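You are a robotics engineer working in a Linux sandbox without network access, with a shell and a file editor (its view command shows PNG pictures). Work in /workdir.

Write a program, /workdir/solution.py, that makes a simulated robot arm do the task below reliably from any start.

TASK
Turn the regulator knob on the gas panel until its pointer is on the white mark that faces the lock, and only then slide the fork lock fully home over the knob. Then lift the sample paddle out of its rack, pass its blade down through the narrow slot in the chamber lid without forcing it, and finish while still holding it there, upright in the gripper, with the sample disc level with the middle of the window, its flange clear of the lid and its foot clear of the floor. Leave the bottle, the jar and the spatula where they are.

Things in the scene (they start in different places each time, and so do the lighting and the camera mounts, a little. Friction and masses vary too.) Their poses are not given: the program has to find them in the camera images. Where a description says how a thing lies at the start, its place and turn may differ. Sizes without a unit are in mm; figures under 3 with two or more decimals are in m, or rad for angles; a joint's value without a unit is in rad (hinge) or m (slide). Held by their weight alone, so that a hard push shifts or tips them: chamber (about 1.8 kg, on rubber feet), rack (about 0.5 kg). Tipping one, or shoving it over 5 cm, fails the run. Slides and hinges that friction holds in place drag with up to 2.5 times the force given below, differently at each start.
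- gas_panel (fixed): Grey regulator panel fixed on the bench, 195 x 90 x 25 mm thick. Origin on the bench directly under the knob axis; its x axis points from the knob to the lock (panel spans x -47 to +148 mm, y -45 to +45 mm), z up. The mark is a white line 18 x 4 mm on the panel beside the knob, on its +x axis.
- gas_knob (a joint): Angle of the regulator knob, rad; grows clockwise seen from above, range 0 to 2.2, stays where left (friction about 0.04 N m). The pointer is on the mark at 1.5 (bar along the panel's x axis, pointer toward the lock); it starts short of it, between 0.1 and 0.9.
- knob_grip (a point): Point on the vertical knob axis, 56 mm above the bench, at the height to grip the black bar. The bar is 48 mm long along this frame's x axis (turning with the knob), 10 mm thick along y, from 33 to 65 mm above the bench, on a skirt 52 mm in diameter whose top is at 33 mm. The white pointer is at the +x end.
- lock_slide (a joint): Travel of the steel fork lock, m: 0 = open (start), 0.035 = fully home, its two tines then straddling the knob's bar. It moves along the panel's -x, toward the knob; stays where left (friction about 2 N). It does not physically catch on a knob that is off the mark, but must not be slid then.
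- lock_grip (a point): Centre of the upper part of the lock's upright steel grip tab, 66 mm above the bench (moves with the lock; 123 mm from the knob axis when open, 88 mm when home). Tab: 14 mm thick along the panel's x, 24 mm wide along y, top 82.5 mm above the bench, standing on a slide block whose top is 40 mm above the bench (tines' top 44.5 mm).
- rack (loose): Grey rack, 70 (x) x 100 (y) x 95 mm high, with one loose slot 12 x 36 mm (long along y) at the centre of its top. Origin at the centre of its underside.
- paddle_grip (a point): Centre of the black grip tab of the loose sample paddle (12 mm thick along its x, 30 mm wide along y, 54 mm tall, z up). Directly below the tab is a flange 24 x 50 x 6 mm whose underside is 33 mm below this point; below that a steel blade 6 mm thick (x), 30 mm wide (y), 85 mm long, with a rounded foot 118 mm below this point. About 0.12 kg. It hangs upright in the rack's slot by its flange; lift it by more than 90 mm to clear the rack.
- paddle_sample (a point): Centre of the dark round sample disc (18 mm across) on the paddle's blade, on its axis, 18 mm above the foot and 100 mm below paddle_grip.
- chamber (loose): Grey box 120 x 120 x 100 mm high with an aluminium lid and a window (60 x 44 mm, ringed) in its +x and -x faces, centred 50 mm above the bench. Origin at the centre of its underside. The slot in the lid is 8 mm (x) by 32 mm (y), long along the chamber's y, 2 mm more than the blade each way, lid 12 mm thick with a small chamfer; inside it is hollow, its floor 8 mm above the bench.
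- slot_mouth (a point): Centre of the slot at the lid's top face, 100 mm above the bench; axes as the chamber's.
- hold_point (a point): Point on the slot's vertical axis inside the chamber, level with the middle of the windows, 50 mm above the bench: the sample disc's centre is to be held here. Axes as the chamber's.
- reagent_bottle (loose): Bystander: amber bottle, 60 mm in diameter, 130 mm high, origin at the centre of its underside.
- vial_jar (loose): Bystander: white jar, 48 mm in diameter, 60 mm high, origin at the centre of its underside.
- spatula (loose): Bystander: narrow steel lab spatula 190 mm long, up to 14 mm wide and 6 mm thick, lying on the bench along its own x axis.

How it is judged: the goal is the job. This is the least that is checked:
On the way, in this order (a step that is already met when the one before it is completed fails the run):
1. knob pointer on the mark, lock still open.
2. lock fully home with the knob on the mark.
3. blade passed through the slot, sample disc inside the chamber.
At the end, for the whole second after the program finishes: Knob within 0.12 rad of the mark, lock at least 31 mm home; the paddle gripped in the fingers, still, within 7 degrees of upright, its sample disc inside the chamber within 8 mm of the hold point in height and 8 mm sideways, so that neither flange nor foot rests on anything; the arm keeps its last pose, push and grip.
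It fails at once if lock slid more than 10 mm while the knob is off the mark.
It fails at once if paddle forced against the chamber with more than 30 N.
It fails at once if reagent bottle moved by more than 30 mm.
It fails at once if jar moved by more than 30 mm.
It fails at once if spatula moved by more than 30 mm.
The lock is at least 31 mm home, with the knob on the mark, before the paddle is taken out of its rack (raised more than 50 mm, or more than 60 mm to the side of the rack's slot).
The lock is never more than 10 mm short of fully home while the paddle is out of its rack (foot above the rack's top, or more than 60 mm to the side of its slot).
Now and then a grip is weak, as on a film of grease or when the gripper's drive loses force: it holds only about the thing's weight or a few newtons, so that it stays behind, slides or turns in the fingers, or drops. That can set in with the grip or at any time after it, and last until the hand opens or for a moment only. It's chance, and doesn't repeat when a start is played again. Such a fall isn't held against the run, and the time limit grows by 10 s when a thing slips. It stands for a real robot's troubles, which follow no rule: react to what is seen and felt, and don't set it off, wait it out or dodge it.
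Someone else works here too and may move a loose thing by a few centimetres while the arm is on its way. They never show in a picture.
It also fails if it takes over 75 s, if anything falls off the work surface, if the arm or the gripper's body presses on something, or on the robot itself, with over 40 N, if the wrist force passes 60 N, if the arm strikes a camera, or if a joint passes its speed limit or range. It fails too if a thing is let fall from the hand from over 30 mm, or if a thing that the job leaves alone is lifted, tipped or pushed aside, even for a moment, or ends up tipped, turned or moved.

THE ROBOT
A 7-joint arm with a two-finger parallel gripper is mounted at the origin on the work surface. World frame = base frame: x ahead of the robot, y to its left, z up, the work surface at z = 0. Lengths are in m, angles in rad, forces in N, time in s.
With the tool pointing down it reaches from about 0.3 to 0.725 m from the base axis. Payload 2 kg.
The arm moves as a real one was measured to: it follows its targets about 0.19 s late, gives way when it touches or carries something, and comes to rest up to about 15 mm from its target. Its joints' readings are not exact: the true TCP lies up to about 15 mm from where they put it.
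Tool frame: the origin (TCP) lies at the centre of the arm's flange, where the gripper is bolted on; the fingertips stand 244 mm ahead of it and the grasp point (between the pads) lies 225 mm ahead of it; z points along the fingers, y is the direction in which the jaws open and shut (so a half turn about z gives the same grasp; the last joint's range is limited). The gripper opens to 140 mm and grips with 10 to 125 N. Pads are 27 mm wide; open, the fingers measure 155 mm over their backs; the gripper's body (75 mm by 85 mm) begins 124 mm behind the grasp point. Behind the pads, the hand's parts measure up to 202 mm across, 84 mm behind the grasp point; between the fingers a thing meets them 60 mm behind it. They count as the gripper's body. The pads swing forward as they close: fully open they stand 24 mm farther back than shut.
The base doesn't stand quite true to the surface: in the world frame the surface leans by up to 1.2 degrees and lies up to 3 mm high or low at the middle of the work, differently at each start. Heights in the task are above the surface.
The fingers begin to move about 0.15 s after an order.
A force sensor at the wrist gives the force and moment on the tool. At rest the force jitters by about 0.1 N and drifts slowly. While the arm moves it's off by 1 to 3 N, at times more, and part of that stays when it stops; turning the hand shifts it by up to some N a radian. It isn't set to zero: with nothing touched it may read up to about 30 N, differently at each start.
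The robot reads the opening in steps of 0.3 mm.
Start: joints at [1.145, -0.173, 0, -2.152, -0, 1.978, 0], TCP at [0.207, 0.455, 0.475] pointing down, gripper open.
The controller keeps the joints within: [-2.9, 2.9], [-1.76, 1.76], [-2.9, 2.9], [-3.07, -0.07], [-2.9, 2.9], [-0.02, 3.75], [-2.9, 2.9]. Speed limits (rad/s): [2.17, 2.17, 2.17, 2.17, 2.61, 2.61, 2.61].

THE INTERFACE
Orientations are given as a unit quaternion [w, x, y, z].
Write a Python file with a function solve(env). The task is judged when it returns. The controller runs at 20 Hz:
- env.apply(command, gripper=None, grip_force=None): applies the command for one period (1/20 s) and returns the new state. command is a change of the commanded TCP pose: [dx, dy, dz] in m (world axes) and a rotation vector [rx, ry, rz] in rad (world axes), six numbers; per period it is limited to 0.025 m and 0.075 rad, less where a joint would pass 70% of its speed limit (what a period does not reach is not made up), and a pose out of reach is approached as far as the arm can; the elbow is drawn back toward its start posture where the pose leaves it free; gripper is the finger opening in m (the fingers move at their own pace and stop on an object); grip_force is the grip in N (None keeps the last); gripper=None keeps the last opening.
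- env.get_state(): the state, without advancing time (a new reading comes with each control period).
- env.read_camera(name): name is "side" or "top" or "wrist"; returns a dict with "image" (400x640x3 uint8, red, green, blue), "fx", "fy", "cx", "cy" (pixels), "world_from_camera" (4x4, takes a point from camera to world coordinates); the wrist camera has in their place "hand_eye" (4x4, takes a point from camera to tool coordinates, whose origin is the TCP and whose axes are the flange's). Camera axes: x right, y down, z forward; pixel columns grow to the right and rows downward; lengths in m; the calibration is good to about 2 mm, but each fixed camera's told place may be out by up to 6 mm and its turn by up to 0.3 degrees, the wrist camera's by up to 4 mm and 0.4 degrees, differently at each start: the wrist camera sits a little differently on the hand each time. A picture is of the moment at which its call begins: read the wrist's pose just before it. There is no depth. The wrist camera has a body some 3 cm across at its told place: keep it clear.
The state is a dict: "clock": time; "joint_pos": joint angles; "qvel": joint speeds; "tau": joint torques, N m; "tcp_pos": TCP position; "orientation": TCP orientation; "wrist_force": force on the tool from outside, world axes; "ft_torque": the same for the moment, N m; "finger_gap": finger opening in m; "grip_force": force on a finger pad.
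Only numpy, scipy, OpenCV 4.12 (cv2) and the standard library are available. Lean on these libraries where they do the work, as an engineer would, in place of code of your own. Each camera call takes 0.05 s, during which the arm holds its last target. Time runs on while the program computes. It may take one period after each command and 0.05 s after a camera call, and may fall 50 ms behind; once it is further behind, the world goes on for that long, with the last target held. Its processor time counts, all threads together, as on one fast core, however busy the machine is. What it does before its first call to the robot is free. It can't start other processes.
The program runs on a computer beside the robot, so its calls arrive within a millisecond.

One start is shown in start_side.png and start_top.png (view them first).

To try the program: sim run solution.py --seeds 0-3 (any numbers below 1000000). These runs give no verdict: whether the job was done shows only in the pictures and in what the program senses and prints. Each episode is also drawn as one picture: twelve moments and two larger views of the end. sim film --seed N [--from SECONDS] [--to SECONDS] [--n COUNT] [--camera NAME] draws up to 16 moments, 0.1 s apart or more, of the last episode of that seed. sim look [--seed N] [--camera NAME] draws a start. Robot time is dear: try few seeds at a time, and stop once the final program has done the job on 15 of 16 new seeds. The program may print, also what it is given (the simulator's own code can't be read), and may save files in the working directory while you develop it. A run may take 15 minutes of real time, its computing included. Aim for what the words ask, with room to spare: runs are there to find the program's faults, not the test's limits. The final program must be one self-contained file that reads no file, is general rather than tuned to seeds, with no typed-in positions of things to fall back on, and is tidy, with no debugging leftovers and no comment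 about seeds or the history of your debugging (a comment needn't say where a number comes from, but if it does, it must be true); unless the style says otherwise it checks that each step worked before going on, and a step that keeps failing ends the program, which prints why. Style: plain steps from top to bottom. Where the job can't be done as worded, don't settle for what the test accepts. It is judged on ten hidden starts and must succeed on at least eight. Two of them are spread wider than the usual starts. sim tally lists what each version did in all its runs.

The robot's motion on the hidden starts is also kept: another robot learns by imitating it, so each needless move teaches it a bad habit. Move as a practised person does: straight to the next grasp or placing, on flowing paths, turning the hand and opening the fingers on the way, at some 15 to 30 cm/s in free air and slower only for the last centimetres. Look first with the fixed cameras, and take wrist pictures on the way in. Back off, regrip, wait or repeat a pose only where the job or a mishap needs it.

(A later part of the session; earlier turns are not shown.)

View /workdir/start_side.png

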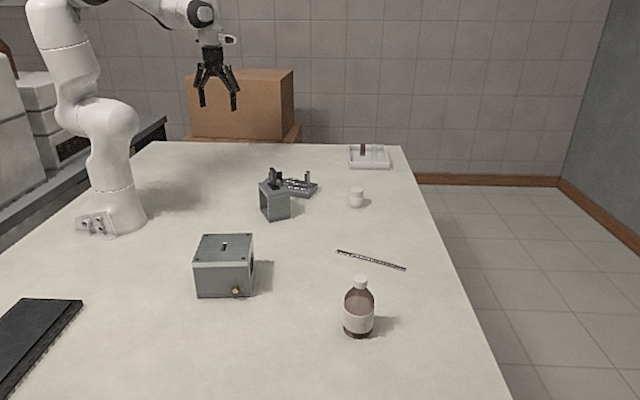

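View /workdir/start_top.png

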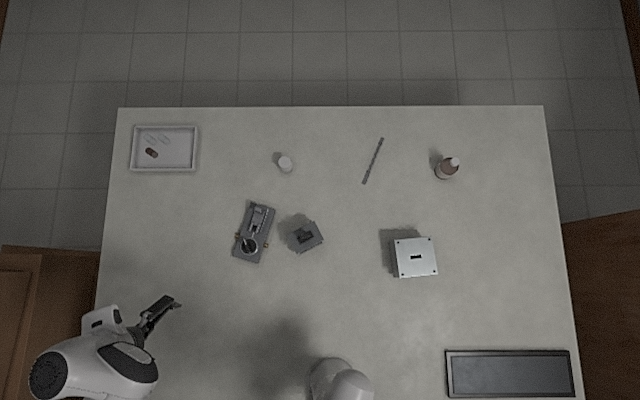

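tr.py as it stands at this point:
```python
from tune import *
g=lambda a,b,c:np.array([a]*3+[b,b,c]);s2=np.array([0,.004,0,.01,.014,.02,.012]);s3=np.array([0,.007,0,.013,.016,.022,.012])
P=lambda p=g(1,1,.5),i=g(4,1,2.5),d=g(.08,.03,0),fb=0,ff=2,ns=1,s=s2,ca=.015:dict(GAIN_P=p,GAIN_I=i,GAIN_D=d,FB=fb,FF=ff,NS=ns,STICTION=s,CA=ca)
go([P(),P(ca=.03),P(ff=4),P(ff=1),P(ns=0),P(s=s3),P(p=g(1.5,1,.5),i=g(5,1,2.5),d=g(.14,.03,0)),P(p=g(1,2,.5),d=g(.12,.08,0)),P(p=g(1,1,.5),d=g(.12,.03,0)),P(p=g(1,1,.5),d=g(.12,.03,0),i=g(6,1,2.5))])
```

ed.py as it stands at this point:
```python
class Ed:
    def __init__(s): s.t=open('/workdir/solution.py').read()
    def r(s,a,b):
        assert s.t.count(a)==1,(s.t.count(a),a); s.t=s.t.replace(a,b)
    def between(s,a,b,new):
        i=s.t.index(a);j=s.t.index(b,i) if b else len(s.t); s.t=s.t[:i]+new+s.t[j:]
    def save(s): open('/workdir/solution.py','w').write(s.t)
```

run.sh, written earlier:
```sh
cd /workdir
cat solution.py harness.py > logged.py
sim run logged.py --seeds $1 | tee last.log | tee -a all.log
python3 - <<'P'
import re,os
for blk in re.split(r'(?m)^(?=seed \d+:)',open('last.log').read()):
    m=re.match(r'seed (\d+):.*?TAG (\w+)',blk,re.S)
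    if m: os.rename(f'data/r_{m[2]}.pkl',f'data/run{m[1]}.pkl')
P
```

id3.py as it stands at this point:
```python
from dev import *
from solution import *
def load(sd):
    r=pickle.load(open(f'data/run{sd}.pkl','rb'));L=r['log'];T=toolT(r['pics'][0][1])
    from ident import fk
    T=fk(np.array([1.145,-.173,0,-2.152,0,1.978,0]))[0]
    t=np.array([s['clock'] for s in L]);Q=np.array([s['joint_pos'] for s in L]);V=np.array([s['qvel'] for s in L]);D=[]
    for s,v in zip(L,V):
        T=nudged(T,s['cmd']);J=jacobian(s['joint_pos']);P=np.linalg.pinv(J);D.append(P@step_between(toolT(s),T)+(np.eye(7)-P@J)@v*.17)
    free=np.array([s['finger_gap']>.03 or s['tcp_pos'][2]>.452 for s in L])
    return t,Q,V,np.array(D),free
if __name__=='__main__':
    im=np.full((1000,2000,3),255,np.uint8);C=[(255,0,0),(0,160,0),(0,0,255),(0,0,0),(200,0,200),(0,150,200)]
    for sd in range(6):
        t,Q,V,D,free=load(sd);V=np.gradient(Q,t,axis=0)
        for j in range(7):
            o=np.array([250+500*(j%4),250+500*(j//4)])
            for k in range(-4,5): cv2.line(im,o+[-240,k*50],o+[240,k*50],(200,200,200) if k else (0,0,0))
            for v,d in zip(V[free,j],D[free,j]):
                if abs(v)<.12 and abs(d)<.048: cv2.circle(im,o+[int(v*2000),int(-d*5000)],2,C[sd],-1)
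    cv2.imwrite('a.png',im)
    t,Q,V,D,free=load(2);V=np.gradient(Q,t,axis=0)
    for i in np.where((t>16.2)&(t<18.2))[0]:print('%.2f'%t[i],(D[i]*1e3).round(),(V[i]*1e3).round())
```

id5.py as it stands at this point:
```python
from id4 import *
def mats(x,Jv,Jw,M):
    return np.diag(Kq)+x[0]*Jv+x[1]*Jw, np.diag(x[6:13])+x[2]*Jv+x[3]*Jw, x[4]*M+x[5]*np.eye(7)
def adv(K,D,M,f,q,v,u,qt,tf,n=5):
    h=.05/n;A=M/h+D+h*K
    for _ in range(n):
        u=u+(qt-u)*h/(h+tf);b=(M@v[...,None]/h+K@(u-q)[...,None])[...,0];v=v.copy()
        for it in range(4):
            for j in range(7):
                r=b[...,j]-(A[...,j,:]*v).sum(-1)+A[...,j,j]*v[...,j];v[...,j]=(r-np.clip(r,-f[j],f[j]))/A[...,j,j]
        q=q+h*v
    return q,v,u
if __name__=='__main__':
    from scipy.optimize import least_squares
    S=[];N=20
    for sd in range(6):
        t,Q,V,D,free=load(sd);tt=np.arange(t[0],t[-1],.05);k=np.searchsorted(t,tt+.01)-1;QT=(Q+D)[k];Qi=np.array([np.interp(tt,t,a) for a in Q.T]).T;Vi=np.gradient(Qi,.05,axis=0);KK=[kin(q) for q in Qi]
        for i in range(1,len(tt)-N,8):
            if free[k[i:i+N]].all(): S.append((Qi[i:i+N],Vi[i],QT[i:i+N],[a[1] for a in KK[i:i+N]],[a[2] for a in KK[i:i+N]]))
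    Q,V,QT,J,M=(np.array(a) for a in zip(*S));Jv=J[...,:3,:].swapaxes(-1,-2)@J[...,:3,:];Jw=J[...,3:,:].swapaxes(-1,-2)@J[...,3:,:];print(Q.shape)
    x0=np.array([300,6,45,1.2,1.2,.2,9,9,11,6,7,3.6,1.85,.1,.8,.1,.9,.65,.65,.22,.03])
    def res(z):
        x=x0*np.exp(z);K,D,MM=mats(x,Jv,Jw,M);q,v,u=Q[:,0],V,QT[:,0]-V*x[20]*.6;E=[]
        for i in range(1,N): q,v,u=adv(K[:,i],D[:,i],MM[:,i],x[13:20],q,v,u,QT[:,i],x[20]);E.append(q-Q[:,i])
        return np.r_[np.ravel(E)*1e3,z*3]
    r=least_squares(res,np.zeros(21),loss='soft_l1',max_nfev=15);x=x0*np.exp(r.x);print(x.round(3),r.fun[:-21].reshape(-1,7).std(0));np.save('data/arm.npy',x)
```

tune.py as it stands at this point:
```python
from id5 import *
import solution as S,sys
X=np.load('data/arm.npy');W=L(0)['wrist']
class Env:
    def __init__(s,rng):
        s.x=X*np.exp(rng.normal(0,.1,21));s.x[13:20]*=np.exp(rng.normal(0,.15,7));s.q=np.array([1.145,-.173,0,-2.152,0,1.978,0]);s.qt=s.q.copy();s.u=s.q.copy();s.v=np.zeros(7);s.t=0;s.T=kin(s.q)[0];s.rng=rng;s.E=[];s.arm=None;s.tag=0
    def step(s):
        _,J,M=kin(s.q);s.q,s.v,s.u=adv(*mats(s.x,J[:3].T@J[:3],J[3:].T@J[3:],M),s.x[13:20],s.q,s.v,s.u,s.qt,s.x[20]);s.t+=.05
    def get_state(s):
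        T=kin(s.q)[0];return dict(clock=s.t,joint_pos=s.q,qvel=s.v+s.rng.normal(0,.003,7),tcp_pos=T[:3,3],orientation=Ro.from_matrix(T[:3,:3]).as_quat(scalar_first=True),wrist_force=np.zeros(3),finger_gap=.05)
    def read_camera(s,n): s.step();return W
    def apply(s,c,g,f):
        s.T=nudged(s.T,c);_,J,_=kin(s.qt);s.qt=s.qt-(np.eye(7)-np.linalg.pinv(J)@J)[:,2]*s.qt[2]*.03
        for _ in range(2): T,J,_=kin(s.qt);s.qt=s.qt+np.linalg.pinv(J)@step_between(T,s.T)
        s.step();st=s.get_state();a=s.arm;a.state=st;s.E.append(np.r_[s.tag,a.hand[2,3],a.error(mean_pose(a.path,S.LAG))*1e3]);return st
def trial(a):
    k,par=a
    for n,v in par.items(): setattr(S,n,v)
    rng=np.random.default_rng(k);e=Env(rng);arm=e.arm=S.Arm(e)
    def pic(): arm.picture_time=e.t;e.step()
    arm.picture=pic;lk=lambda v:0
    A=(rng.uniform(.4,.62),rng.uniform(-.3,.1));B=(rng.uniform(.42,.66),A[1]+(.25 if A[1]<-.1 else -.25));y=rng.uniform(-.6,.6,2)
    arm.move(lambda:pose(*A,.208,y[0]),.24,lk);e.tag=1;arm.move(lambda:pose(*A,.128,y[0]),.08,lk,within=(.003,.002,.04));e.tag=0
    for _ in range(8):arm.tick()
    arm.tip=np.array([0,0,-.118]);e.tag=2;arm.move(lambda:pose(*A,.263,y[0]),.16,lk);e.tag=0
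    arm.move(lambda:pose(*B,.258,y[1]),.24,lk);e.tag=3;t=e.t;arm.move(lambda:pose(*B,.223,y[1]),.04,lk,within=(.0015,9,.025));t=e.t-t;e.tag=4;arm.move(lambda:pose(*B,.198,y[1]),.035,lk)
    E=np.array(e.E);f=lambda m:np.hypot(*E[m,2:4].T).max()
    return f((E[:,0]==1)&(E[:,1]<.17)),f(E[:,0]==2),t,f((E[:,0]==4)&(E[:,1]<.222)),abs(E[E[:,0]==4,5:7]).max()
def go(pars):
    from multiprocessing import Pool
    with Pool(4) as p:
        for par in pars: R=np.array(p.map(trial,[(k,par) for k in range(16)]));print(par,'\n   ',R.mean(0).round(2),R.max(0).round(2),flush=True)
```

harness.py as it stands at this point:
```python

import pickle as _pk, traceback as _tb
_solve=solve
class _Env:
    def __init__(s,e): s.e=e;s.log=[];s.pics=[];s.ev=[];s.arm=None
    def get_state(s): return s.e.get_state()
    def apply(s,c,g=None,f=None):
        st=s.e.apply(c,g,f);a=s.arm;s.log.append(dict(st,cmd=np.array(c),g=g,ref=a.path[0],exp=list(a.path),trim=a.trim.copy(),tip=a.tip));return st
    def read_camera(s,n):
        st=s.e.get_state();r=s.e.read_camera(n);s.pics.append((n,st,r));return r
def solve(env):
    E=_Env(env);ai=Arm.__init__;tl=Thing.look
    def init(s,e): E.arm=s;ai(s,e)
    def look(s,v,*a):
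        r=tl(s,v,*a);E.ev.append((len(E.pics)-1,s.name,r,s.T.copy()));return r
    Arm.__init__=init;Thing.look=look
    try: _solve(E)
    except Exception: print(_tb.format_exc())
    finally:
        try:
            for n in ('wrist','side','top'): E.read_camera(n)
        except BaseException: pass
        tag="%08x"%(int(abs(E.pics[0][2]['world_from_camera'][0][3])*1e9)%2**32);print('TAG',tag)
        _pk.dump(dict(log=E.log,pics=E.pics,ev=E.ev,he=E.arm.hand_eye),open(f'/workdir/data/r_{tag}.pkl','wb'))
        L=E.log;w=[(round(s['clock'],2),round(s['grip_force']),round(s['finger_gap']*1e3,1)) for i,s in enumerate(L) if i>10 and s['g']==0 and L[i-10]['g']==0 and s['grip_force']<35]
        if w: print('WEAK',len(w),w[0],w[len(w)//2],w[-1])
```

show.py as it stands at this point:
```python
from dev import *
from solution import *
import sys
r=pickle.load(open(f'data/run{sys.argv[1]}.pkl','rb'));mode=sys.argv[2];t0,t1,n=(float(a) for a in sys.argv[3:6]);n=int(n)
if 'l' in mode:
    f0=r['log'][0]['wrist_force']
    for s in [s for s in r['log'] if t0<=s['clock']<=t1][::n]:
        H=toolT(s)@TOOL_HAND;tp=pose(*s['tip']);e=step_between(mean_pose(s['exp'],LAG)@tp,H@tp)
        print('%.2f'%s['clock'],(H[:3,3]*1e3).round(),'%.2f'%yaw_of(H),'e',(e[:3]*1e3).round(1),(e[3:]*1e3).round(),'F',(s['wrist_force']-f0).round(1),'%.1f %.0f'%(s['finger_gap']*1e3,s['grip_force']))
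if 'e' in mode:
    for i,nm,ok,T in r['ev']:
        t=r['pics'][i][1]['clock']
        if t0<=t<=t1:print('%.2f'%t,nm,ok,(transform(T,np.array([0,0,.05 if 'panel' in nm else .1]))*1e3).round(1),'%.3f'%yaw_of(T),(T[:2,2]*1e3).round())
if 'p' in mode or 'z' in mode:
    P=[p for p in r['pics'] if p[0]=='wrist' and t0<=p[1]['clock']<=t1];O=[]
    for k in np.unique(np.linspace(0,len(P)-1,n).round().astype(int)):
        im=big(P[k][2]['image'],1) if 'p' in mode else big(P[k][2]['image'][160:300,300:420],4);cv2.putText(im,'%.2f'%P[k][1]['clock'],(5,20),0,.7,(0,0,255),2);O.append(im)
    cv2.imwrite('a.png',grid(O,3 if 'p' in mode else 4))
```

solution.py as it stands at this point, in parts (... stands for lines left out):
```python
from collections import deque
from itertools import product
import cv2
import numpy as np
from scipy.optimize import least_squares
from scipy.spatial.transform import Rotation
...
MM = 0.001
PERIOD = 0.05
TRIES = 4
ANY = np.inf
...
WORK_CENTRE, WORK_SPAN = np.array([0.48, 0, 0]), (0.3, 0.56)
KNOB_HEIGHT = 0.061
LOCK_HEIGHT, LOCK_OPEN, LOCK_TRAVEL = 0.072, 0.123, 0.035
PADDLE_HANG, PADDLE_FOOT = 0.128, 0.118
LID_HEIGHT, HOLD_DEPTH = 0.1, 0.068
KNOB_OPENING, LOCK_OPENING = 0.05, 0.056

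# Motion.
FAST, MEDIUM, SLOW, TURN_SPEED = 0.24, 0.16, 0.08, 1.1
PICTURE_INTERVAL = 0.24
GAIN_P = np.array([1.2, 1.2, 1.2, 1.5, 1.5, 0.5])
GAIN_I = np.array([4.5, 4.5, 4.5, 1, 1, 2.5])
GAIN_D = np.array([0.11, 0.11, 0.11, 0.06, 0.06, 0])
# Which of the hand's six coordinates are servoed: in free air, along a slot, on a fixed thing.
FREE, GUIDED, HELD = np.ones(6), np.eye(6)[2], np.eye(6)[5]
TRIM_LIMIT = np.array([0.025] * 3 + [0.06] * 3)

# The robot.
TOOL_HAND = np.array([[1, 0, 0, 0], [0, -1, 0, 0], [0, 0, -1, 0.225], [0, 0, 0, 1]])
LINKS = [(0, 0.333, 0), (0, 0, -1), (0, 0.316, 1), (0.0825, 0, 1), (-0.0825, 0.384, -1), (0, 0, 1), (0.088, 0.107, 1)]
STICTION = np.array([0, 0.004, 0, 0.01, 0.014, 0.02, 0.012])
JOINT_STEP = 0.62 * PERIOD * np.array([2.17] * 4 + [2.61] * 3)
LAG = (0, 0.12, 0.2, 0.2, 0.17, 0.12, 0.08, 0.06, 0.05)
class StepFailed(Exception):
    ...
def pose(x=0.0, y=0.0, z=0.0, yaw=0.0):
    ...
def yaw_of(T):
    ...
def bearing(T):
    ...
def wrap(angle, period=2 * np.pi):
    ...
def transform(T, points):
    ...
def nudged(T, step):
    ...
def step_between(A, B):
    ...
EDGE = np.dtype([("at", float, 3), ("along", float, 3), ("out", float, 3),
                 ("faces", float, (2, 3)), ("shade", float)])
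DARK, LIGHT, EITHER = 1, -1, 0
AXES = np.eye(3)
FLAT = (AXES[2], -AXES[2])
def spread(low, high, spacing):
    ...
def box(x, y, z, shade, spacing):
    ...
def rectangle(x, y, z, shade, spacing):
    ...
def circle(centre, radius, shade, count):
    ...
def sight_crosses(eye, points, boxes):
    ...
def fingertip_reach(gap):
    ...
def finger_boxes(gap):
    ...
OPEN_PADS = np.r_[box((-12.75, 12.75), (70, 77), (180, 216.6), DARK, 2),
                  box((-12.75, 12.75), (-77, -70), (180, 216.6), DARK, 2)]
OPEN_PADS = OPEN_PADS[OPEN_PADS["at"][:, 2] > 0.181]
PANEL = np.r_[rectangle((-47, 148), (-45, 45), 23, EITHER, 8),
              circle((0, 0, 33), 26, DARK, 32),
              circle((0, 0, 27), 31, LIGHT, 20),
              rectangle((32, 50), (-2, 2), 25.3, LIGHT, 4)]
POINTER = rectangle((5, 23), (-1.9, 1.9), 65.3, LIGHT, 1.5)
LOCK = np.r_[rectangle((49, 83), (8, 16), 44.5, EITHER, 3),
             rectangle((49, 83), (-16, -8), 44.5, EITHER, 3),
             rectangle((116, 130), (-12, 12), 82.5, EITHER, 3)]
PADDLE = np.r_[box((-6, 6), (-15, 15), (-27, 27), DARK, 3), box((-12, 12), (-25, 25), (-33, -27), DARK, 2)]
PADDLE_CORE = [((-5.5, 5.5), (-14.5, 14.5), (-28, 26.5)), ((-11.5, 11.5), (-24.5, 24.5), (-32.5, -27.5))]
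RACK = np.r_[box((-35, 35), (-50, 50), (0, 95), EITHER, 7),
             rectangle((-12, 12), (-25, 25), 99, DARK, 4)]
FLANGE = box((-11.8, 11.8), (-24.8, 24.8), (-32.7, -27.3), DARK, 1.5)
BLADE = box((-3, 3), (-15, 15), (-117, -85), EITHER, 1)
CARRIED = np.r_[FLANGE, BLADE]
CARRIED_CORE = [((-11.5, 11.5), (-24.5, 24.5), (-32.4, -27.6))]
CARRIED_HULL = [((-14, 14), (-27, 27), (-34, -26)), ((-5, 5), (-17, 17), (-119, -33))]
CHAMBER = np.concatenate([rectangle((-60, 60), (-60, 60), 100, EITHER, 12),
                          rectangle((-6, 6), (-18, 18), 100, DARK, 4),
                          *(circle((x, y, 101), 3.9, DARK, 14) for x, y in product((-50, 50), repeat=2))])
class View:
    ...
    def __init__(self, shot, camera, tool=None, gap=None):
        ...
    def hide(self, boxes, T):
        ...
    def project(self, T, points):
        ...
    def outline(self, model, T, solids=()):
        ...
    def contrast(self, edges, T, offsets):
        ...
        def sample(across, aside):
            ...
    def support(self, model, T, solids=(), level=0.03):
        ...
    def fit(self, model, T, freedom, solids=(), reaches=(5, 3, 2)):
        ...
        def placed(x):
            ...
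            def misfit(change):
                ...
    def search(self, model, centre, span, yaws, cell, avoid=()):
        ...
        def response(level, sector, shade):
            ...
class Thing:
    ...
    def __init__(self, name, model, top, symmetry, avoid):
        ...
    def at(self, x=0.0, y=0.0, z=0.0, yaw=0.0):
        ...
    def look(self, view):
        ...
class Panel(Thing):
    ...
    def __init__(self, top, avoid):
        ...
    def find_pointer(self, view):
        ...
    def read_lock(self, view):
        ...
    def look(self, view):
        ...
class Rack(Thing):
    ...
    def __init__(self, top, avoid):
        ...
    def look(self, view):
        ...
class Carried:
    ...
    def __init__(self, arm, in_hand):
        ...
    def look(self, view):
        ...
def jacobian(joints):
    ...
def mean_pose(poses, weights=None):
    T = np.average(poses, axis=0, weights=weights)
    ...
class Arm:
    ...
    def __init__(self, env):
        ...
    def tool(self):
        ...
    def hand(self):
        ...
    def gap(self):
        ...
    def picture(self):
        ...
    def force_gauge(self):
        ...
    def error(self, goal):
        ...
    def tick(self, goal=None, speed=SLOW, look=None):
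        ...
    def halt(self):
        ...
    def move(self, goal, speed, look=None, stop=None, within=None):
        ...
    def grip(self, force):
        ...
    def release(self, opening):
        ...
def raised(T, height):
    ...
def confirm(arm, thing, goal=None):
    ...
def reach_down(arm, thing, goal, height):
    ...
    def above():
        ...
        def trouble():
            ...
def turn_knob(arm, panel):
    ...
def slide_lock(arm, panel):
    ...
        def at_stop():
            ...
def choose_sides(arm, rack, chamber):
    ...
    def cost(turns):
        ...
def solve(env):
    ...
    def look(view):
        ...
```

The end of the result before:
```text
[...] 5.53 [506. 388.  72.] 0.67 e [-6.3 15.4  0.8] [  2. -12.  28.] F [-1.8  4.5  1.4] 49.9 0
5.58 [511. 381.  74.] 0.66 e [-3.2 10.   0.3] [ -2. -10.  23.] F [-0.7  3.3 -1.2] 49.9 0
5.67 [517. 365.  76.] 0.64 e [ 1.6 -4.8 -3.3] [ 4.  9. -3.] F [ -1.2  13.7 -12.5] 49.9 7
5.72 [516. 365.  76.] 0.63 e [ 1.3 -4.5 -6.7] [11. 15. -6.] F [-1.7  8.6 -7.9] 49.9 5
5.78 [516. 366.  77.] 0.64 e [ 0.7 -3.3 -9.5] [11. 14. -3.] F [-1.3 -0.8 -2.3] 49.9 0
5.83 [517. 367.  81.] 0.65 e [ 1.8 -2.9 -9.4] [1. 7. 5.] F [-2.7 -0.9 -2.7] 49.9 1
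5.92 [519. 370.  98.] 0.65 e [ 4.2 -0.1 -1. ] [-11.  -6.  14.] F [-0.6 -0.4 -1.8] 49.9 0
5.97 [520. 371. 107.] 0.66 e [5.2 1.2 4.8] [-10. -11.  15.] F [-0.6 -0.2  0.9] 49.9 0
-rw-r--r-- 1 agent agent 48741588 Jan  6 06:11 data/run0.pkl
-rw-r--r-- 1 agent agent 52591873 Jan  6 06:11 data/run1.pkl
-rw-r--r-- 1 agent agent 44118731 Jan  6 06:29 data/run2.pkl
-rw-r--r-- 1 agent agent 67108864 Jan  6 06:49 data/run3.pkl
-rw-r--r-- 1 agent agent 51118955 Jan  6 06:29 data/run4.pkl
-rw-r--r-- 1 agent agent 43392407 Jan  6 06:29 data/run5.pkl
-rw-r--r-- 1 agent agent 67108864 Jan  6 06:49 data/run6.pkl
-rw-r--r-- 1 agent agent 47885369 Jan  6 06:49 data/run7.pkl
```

```bash
cd /workdir; export OMP_NUM_THREADS=1 OPENBLAS_NUM_THREADS=1; python3 - <<'E'
s=open('id5.py').read()
s=s.replace("for sd in range(6):","for sd in (0,1,2,4,5,7,7):").replace("range(1,len(tt)-N,8)","range(4,len(tt)-N,8)").replace("QT[i:i+N],","QT[i-4:i+N],").replace(".22,.03])",".22,.02,.07])").replace("21","22")
s=s.replace("q,v,u=Q[:,0],V,QT[:,0]-V*x[20]*.6;E=[]","d=min(x[21]/.05,2.99);k=int(d);U=(1-d+k)*QT[:,4-k:4-k+N]+(d-k)*QT[:,3-k:3-k+N];q,v,u=Q[:,0],V,U[:,0]-V*x[20]*.6;E=[]").replace("u,QT[:,i],x[20]);E.append(q-Q[:,i])","u,U[:,i],x[20]);c=(J[:,i]@(q-Q[:,i])[...,None])[...,0];E.append(np.c_[2*(c[:,:3]+np.cross(c[:,3:],[0,0,-.3])),.5*c[:,3:],.2*(q-Q[:,i])[:,2]])")
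open('id5.py','w').write(s)
s=open('id3.py').read().replace("s['finger_gap']>.03 or","(s['finger_gap']>.035 and s['grip_force']<.5) or");open('id3.py','w').write(s)
s=open('tune.py').read().replace("0,.1,21","0,.1,22").replace("s.tag=0\n    def step(s):\n","s.tag=0;s.h=[s.q]*5\n    def step(s):\n        s.h=[s.qt]+s.h[:4];d=s.x[21]/.05;k=int(d);U=(1-d+k)*s.h[k]+(d-k)*s.h[k+1]\n").replace("s.u,s.qt,s.x[20]","s.u,U,s.x[20]")
s=s.replace("    E=np.array(e.E)","    e.tag=5\n    for _ in range(50):arm.tick(look=lk)\n    E=np.array(e.E)").replace("5:7]).max()","5:7]).max(),np.ptp(E[-20:,2:4],axis=0).max()");open('tune.py','w').write(s)
s=open('harness.py').read().replace("pics=E.pics,","pics=[(n,st,dict(r,image=cv2.imencode('.jpg',r['image'],[1,97])[1])) for n,st,r in E.pics],");open('harness.py','w').write(s)
open('dev.py','a').write('''def RUN(sd):
    r=pickle.load(open(f'data/run{sd}.pkl','rb'))
    for p in r['pics']:
        if p[2]['image'].ndim<3: p[2]['image']=cv2.imdecode(p[2]['image'],1)
    return r
''')
s=open('show.py').read().replace("pickle.load(open(f'data/run{sys.argv[1]}.pkl','rb'))","RUN(sys.argv[1])");open('show.py','w').write(s)
E
python3 id5.py
cat > tr.py <<'E'
from tune import *
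g=lambda a,b,c:np.array([a]*3+[b,b,c]);s2=np.array([0,.004,0,.01,.014,.02,.012])
P=lambda p,i,d,s=s2:dict(GAIN_P=g(*p),GAIN_I=g(*i),GAIN_D=g(*d,0),STICTION=s)
go([P((1.2,1.5,.5),(4.5,1,2.5),(.11,.06)),P((0,0,0),(2.7,1,2.5),(0,0)),P((.4,0,0),(2.7,0,2.5),(.04,0)),P((.4,.4,.3),(3,.5,2.5),(.06,.02)),P((.6,.3,.3),(3,.5,2.5),(.08,.02)),P((.6,0,.3),(3,0,2.5),(.1,0)),P((.3,.6,.3),(2.5,.5,2.5),(.05,.04)),P((.4,.4,.3),(2,.5,2.5),(.06,.02)),P((.4,.4,.3),(4,.5,2.5),(.06,.02))])
E
python3 tr.py | grep '^   '
```

```text
(138, 20, 7)
[413.99    8.656  42.432   1.338   1.148   0.05    5.264   7.381   6.195   3.432   3.823   1.845   1.165   0.136   0.939   0.284   1.06    0.775   0.634
   0.248   0.007   0.074] [4.2033 3.085  3.0596 1.2154 2.1075 0.9688 0.7875]
    [16.37 16.12  2.38 12.16 13.47 23.46] [46.02 55.29  3.7  28.64 50.66 61.36]
    [4.5  5.26 2.08 2.18 5.15 0.7 ] [10.34  7.78  3.65  4.45  9.83  2.78]
    [2.3  3.62 1.61 1.43 6.73 0.58] [ 5.03  7.48  2.65  2.18 17.98  2.53]
    [2.13 4.1  1.59 1.2  4.75 0.39] [ 4.82  6.64  2.45  1.91 10.81  1.47]
    [2.21 3.88 1.51 1.19 5.13 0.42] [ 5.34  6.55  2.75  1.82 11.7   1.49]
    [2.28 3.46 1.49 1.35 6.74 0.48] [ 4.69  7.14  2.25  2.18 17.99  1.68]
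    [2.15 4.15 1.77 1.18 4.16 0.3 ] [4.28 7.34 2.85 2.49 9.28 0.96]
    [2.02 3.85 1.99 1.32 4.51 0.39] [ 4.49  6.65  3.7   2.32 11.13  1.51]
    [2.4  4.08 1.41 1.19 5.09 0.41] [ 5.13  6.47  2.05  2.22 10.87  1.71]
```

```bash
cd /workdir; python3 - <<'E'
from ed import Ed
e=Ed()
e.between("GAIN_P =","# Which of","""GAIN_P = np.array([0.4, 0.4, 0.4, 0.4, 0.4, 0.3])
GAIN_I = np.array([3.3, 3.3, 3.3, 0.5, 0.5, 2.5])
GAIN_D = np.array([0.06, 0.06, 0.06, 0.02, 0.02, 0])
""");e.save()
E
bash run.sh 6,7; python3 show.py 7 l 0 30 4 | cut -c1-130; for s in 6 7; do python3 show.py $s z 12.5 19.5 8; cp a.png z$s.png; done; python3 -c "
import cv2,numpy as np
cv2.imwrite('a.png',np.vstack([cv2.imread(f'z{s}.png')[a:a+400] for s in (6,7) for a in (0,560)]))"
```

View /workdir/a.png

```text
seed 6: ran (21.92 s, 0.42 s of it while the program computed)
  peaks (forces smoothed over 0.04 s; joint_speed as a share of its limit): {'wrist_N': 8.8, 'joint_speed': 0.41}
  printed:
    lock 36.5 mm home, knob +0.008 rad from the mark
    touch at 0.01683585690228727
    TAG 14ea6cbc
seed 7: ran (23.8 s, 0.45 s of it while the program computed)
  peaks (forces smoothed over 0.04 s; joint_speed as a share of its limit): {'wrist_N': 10.21, 'joint_speed': 0.47}
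  printed:
    lock 36.5 mm home, knob +0.006 rad from the mark
    touch at 0.017668201198395836
    TAG 128f4fa6
seed 6 drawn, picture: /workdir/pics/film_36_6.png
seed 7 drawn, picture: /workdir/pics/film_36_7.png
2 run
0.65 [207. 456. 251.] 1.14 e [-0.  0. -0.] [-0. -0.  0.] F [0. 0. 0.] 140.0 0
0.90 [219. 454. 247.] 1.12 e [-2.5  1.6  2.9] [ 5. -0.  2.] F [-0.7  0.5 -0.4] 105.2 0
1.15 [269. 440. 223.] 1.04 e [ 1.4 -2.6 -0.9] [ 3. -3.  1.] F [ 2.9  1.2 -1.5] 50.2 0
1.40 [325. 429. 201.] 0.95 e [ 4.2 -2.   1.4] [ 10. -12.   2.] F [ 1.4 -0.7 -1.6] 49.9 0
1.65 [377. 417. 182.] 0.86 e [ 3.  -2.7  5.8] [  6. -18.  12.] F [-1.7  0.1  0.6] 49.9 0
1.90 [427. 406. 155.] 0.76 e [-0.7 -0.6  3.6] [11. -7.  9.] F [ 2.8  0.3 -1.4] 49.9 0
2.15 [479. 393. 130.] 0.65 e [-0.6 -1.3  2.8] [ 8. -7.  2.] F [ 2.2 -0.9 -2.5] 49.9 0
2.40 [509. 384. 104.] 0.59 e [ 2.5 -2.3 -1.9] [ 0. -4. -3.] F [1.3 0.  0.2] 49.9 0
2.65 [507. 387.  80.] 0.60 e [-1.6  1.9 -7.1] [-9.  5.  0.] F [ 0.2 -0.2 -0.1] 49.9 0
2.90 [506. 387.  64.] 0.61 e [-0.4  2.5 -5.4] [ -7.   5. -10.] F [-0.5 -0.5 -1.1] 49.9 0
3.15 [505. 386.  61.] 0.62 e [ 0.5  2.1 -3.5] [-3.  7. -9.] F [ 0.7 -0.8 -0.4] 49.9 0
3.40 [507. 386.  64.] 0.63 e [ 2.5  2.9 -1. ] [-0.  3. -2.] F [-0.1 -0.8  0.4] 49.9 0
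3.65 [507. 385.  66.] 0.64 e [3.1 1.6 1. ] [-1. -1.  2.] F [ 0.1 -0.3 -0.1] 49.9 0
3.85 [505. 384.  66.] 0.65 e [1.5 0.6 0.2] [-4. -1.  5.] F [-0.4 -1.  -0.4] 49.9 0
4.05 [506. 383.  67.] 0.65 e [2.1 0.1 0.5] [-4. -2.  6.] F [ 0.3 -0.4 -0.3] 15.2 0
4.25 [505. 384.  67.] 0.65 e [1.6 0.8 0.7] [-3. -2.  8.] F [ 0.5  0.2 -0.3] 8.2 42
4.45 [505. 384.  67.] 0.62 e [1.7 0.7 0.7] [-2. -1.  5.] F [ 1.6  0.8 -0.7] 8.2 42
4.65 [506. 383.  67.] 0.48 e [2.  0.2 0.7] [-2. -1.  1.] F [-0.1 -0.4 -0.1] 8.2 42
4.85 [506. 382.  67.] 0.27 e [ 2.3 -0.6  0.6] [-2. -0.  3.] F [-0.8 -1.4  0.6] 8.2 42
5.05 [506. 382.  67.] 0.05 e [ 2.4 -1.5  0.6] [0. 1. 3.] F [-0.6 -1.8  1.4] 8.2 42
5.25 [506. 381.  67.] -0.17 e [ 2.4 -2.3  0.6] [0. 2. 1.] F [ 0.2 -3.8  2.8] 8.2 42
5.45 [506. 380.  67.] -0.30 e [ 2.2 -2.8  0.7] [0. 2. 0.] F [-0.2 -3.1  2. ] 8.2 42
5.65 [506. 380.  67.] -0.34 e [ 2.1 -2.9  0.7] [-0.  2. -1.] F [-0.7 -3.9  1.4] 8.2 42
5.85 [505. 380.  66.] -0.35 e [ 1.  -2.8 -0.1] [-1.  3. -8.] F [-0.6 -1.4  0.5] 43.0 0
6.10 [503. 382.  66.] -0.35 e [-1.9 -0.1 -0.5] [ 1.  4. -6.] F [-1.2 -1.7 -0.1] 55.9 0
6.35 [516. 375.  76.] -0.35 e [-6.8 -0.4  3.1] [ 5.  4. -7.] F [-1.  -1.5  0.7] 55.9 0
6.60 [549. 359.  85.] -0.35 e [-5.1 -4.4  6.5] [ 7.  0. -9.] F [ 0.1 -2.6  1.2] 55.9 0
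6.85 [585. 347.  80.] -0.35 e [-5.7 -3.3  1.3] [ 1.  1. -4.] F [ 0.3 -2.7  0. ] 55.9 0
7.10 [614. 338.  78.] -0.35 e [-0.9 -2.4 -0.8] [ 0.  1. -2.] F [ 0.3 -1.5  0.7] 55.9 0
7.30 [619. 339.  77.] -0.35 e [ 0.1  1.4 -2.4] [3. 1. 0.] F [ 0.2 -1.1  0.7] 55.9 0
7.50 [617. 336.  77.] -0.34 e [-2.6 -2.  -2.2] [-9.  9.  7.] F [-1.9  0.1 -0.3] 22.8 43
7.70 [617. 336.  77.] -0.34 e [-2.4 -1.7 -2.2] [-5. 12.  6.] F [-4.  -4.4  2.7] 22.8 42
7.90 [617. 336.  77.] -0.35 e [ 0.  -2.6 -2.2] [-6. 11.  3.] F [-3.  -5.1  3.7] 22.8 42
8.10 [616. 336.  77.] -0.35 e [ 8.2 -5.3 -2.1] [-11.   6.   2.] F [-0.7 -6.9  2.2] 22.8 43
8.30 [615. 337.  77.] -0.34 e [18.1 -8.7 -2.1] [-12.  -7.   4.] F [ 2.2 -7.9  1.7] 22.8 43
8.50 [607. 340.  77.] -0.34 e [20.7 -9.4 -2.1] [-11.  -7.   4.] F [ 2.  -7.3  1.8] 22.8 42
8.70 [595. 345.  77.] -0.35 e [20.6 -9.  -2.2] [-10.  -6.   3.] F [ 2.3 -7.9  1.3] 22.8 42
8.90 [584. 349.  77.] -0.35 e [20.2 -8.5 -2.2] [-10.  -5.   3.] F [ 2.  -7.7  1.8] 22.8 42
9.10 [583. 349.  77.] -0.34 e [ 26.4 -10.6  -1.9] [-12. -25.   4.] F [ 7.6 -6.7 -1.6] 22.8 41
9.30 [583. 348.  76.] -0.35 e [ 6.3 -4.1 -1.7] [-16. -12.   1.] F [-0.5 -1.5 -0.1] 55.3 0
9.55 [586. 350.  79.] -0.35 e [ 3.   0.4 -4.1] [-14.  -9.   0.] F [-0.1 -0.4 -0.8] 55.9 0
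9.80 [587. 353. 117.] -0.35 e [ 4.3  3.1 -4.3] [-13.  -6.   1.] F [-0.8 -1.  -0.7] 55.9 0
10.05 [583. 338. 162.] -0.36 e [0.4 5.1 1.1] [-11.  -2.  -2.] F [-0.7 -0.6  0.6] 55.9 0
10.30 [588. 286. 172.] -0.38 e [ 7.7  3.6 -2.1] [-13.  -3.  -3.] F [-0.2 -0.6 -0.2] 55.9 0
10.55 [583. 222. 178.] -0.41 e [ 4.7 -0.7 -1.8] [-16.   2.  -3.] F [-0.7 -3.6  2.5] 55.9 0
10.80 [576. 162. 186.] -0.43 e [ 0.1 -1.2  0.3] [-13.   3.  -2.] F [-2.1 -2.2 -0.2] 55.9 0
11.05 [572. 102. 192.] -0.45 e [-2.2 -2.1 -0.3] [-11.   5.  -1.] F [-0.3 -0.7  0. ] 55.9 0
11.30 [574.  42. 198.] -0.46 e [-2.  -2.4 -0.4] [-9.  0. -1.] F [-1.4 -2.9  0. ] 55.9 0
11.55 [574. -18. 201.] -0.45 e [-3.  -3.1 -3.1] [-10.  -2.   0.] F [-1.4 -3.2  0.8] 55.9 0
11.80 [571. -59. 202.] -0.42 e [-6.5 -4.4 -0.8] [-9. -1. -2.] F [-1.1 -3.7 -0.6] 55.9 0
12.05 [573. -59. 190.] -0.41 e [-3.9  3.5  4.1] [-1.  4.  1.] F [-0.7 -0.3  0. ] 55.9 0
12.30 [576. -59. 165.] -0.43 e [-0.7  2.9 -1.1] [1. 7. 2.] F [-0.1 -1.4 -0.6] 55.9 0
12.55 [576. -59. 147.] -0.44 e [0.5 1.9 0.2] [ 4.  5. -1.] F [-0.6 -1.5 -0.8] 55.9 0
12.80 [575. -60. 132.] -0.48 e [-0.7  0.9 -1. ] [ 3.  8. -3.] F [-0.3 -1.7 -0.2] 55.9 0
13.00 [575. -60. 131.] -0.50 e [-0.7  0.5 -0.5] [ 4.  8. -1.] F [-0.3 -1.3 -0.1] 55.9 0
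13.20 [575. -60. 131.] -0.51 e [-0.2  0.8 -0.3] [ 6.  7. -0.] F [-0.7 -1.4 -1.5] 28.4 59
13.45 [575. -59. 131.] -0.51 e [-0.1  1.  -2.1] [ 8.  6. -1.] F [-0.4 -1.8 -1.5] 28.4 59
13.70 [578. -59. 148.] -0.50 e [ 2.5  1.6 -5.9] [10.  5.  3.] F [-0.6 -2.6 -3.4] 28.4 59
13.95 [578. -60. 191.] -0.50 e [ 2.3  0.6 -1.2] [10.  6.  5.] F [-1.8 -2.1 -2.8] 28.4 59
14.20 [578. -59. 234.] -0.50 e [2.4 2.6 2.1] [11. -0.  2.] F [-1.5 -1.1 -0.2] 28.4 59
14.45 [575. -71. 264.] -0.46 e [2.8 3.1 4.5] [ 3. -5. -3.] F [-0.5 -0.1 -2. ] 28.4 59
14.70 [ 562. -116.  261.] -0.31 e [-3.1  0.7 -2.9] [  3.   8. -14.] F [-1.3 -0.6 -0.7] 28.4 59
14.95 [ 548. -169.  259.] -0.13 e [-7.9 -1.  -3.7] [  3.  11. -18.] F [-0.6 -1.6  0.3] 28.4 59
15.20 [ 545. -221.  264.] 0.06 e [ 0.3 -2.7  2.3] [ -9.  -1. -15.] F [ 2.1 -1.  -0.6] 28.4 59
15.45 [ 534. -267.  260.] 0.23 e [-2.5 -6.1  0.6] [-10.   2.  -6.] F [-0.4 -0.6 -2.3] 28.4 59
15.70 [ 533. -275.  250.] 0.28 e [-1.3 -1.  -1.5] [-3. 11. -1.] F [ 0.9 -1.4 -1.8] 28.4 59
15.95 [ 538. -273.  239.] 0.29 e [ 4.   1.4 -1.9] [-4. 12.  6.] F [-0.1 -1.  -0.8] 28.4 59
16.20 [ 535. -275.  230.] 0.28 e [ 1.7 -0.5 -1.7] [-2. 12.  2.] F [ 0.3 -1.  -1.8] 28.4 59
16.45 [ 535. -273.  223.] 0.29 e [ 1.8  1.  -1.5] [-1. 11.  2.] F [ 0.7 -1.1 -1.5] 28.4 59
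16.70 [ 534. -275.  223.] 0.29 e [ 1.7 -0.4 -1. ] [ 0. 10. -0.] F [ 0.4 -1.  -1.5] 28.4 59
16.95 [ 535. -274.  223.] 0.29 e [ 2.2 -0.  -1. ] [ 2.  9. -0.] F [ 0.1 -0.7 -1.4] 28.4 59
17.20 [ 534. -275.  224.] 0.29 e [ 2.2 -0.5 -0.2] [ 2.  7. -1.] F [ 0.4 -1.1 -1.2] 28.4 59
17.45 [ 533. -274.  224.] 0.28 e [1.3 0.2 0.1] [ 4.  6. -2.] F [ 0.2 -1.2 -1.3] 28.4 59
17.70 [ 533. -274.  223.] 0.28 e [1.  0.2 0.4] [ 5.  5. -2.] F [ 0.3 -1.  -1.3] 28.4 59
17.95 [ 532. -274.  218.] 0.28 e [-0.2  0.8 -0.4] [ 6.  4. -2.] F [ 0.7 -0.4 -1.1] 28.4 59
18.20 [ 530. -275.  212.] 0.28 e [-1.2  0.   1.1] [ 5.  3. -2.] F [ 0.3 -1.5 -0.8] 28.4 59
18.45 [ 530. -274.  205.] 0.29 e [-1.2  0.5  1.5] [ 4.  0. -1.] F [-0.2 -1.7 -0.8] 28.4 59
18.70 [ 530. -274.  198.] 0.29 e [-1.1  0.5  2.4] [ 3. -2. -0.] F [-0.2 -1.  -0.8] 28.4 59
18.95 [ 529. -273.  183.] 0.29 e [-1.3  0.9  0.7] [ 3. -2.  1.] F [-0.2 -1.5 -0.1] 28.4 59
19.20 [ 529. -273.  167.] 0.29 e [-1.6  1.3 -0.1] [ 3. -1.  2.] F [ 1.2 -1.1 -1.9] 28.4 59
19.45 [ 530. -272.  154.] 0.29 e [-1.2  1.9 -0.7] [ 3. -1.  3.] F [ 0.3 -1.4 -1.8] 28.4 59
19.70 [ 530. -272.  151.] 0.29 e [-1.1  2.   0. ] [ 4. -1.  3.] F [ 0.6 -1.  -1.5] 28.4 59
19.90 [ 530. -272.  151.] 0.29 e [-1.1  2.1  0.5] [ 4. -1.  3.] F [ 0.4 -0.9 -1.3] 28.4 59
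20.10 [ 530. -272.  150.] 0.29 e [-1.   2.1  1. ] [ 4. -2.  3.] F [ 0.2 -0.7 -0.9] 28.4 59
20.30 [ 530. -272.  148.] 0.29 e [-0.9  2.2  0.6] [ 5. -3.  3.] F [ 0.6 -0.8 -0.8] 28.4 59
20.50 [ 530. -272.  146.] 0.29 e [-0.8  2.4  0.2] [ 5. -3.  3.] F [ 0.5 -1.2 -1.1] 28.4 59
20.70 [ 530. -272.  144.] 0.29 e [-0.7  2.5  0.1] [ 5. -3.  3.] F [ 0.4 -1.4 -0.8] 28.4 59
20.90 [ 530. -272.  143.] 0.29 e [-0.7  2.6  0. ] [ 6. -4.  3.] F [ 0.6 -0.7 -0.7] 28.4 59
21.10 [ 530. -272.  141.] 0.29 e [-0.6  2.7  0. ] [ 6. -4.  3.] F [ 0.4 -1.3 -0.9] 28.4 59
21.30 [ 530. -272.  139.] 0.29 e [-0.5  2.7  0. ] [ 6. -4.  3.] F [ 0.7 -1.2 -1. ] 28.4 59
21.50 [ 530. -272.  138.] 0.29 e [-0.4  2.8  0. ] [ 7. -4.  3.] F [ 0.3 -1.1 -0.6] 28.4 59
21.70 [ 530. -272.  136.] 0.29 e [-0.4  2.9  0. ] [ 7. -4.  3.] F [ 0.8 -1.6 -0.8] 28.4 59
21.90 [ 530. -271.  135.] 0.29 e [-0.3  3.   0. ] [ 7. -5.  3.] F [ 0.9 -1.4 -0.7] 28.4 59
22.10 [ 530. -271.  133.] 0.29 e [-0.2  3.1  0. ] [ 7. -5.  3.] F [ 1.2 -1.1 -0.9] 28.4 59
22.30 [ 530. -271.  133.] 0.29 e [-0.2  3.2  1.5] [ 8. -5.  3.] F [ 0.1 -0.8  0.8] 28.4 59
```

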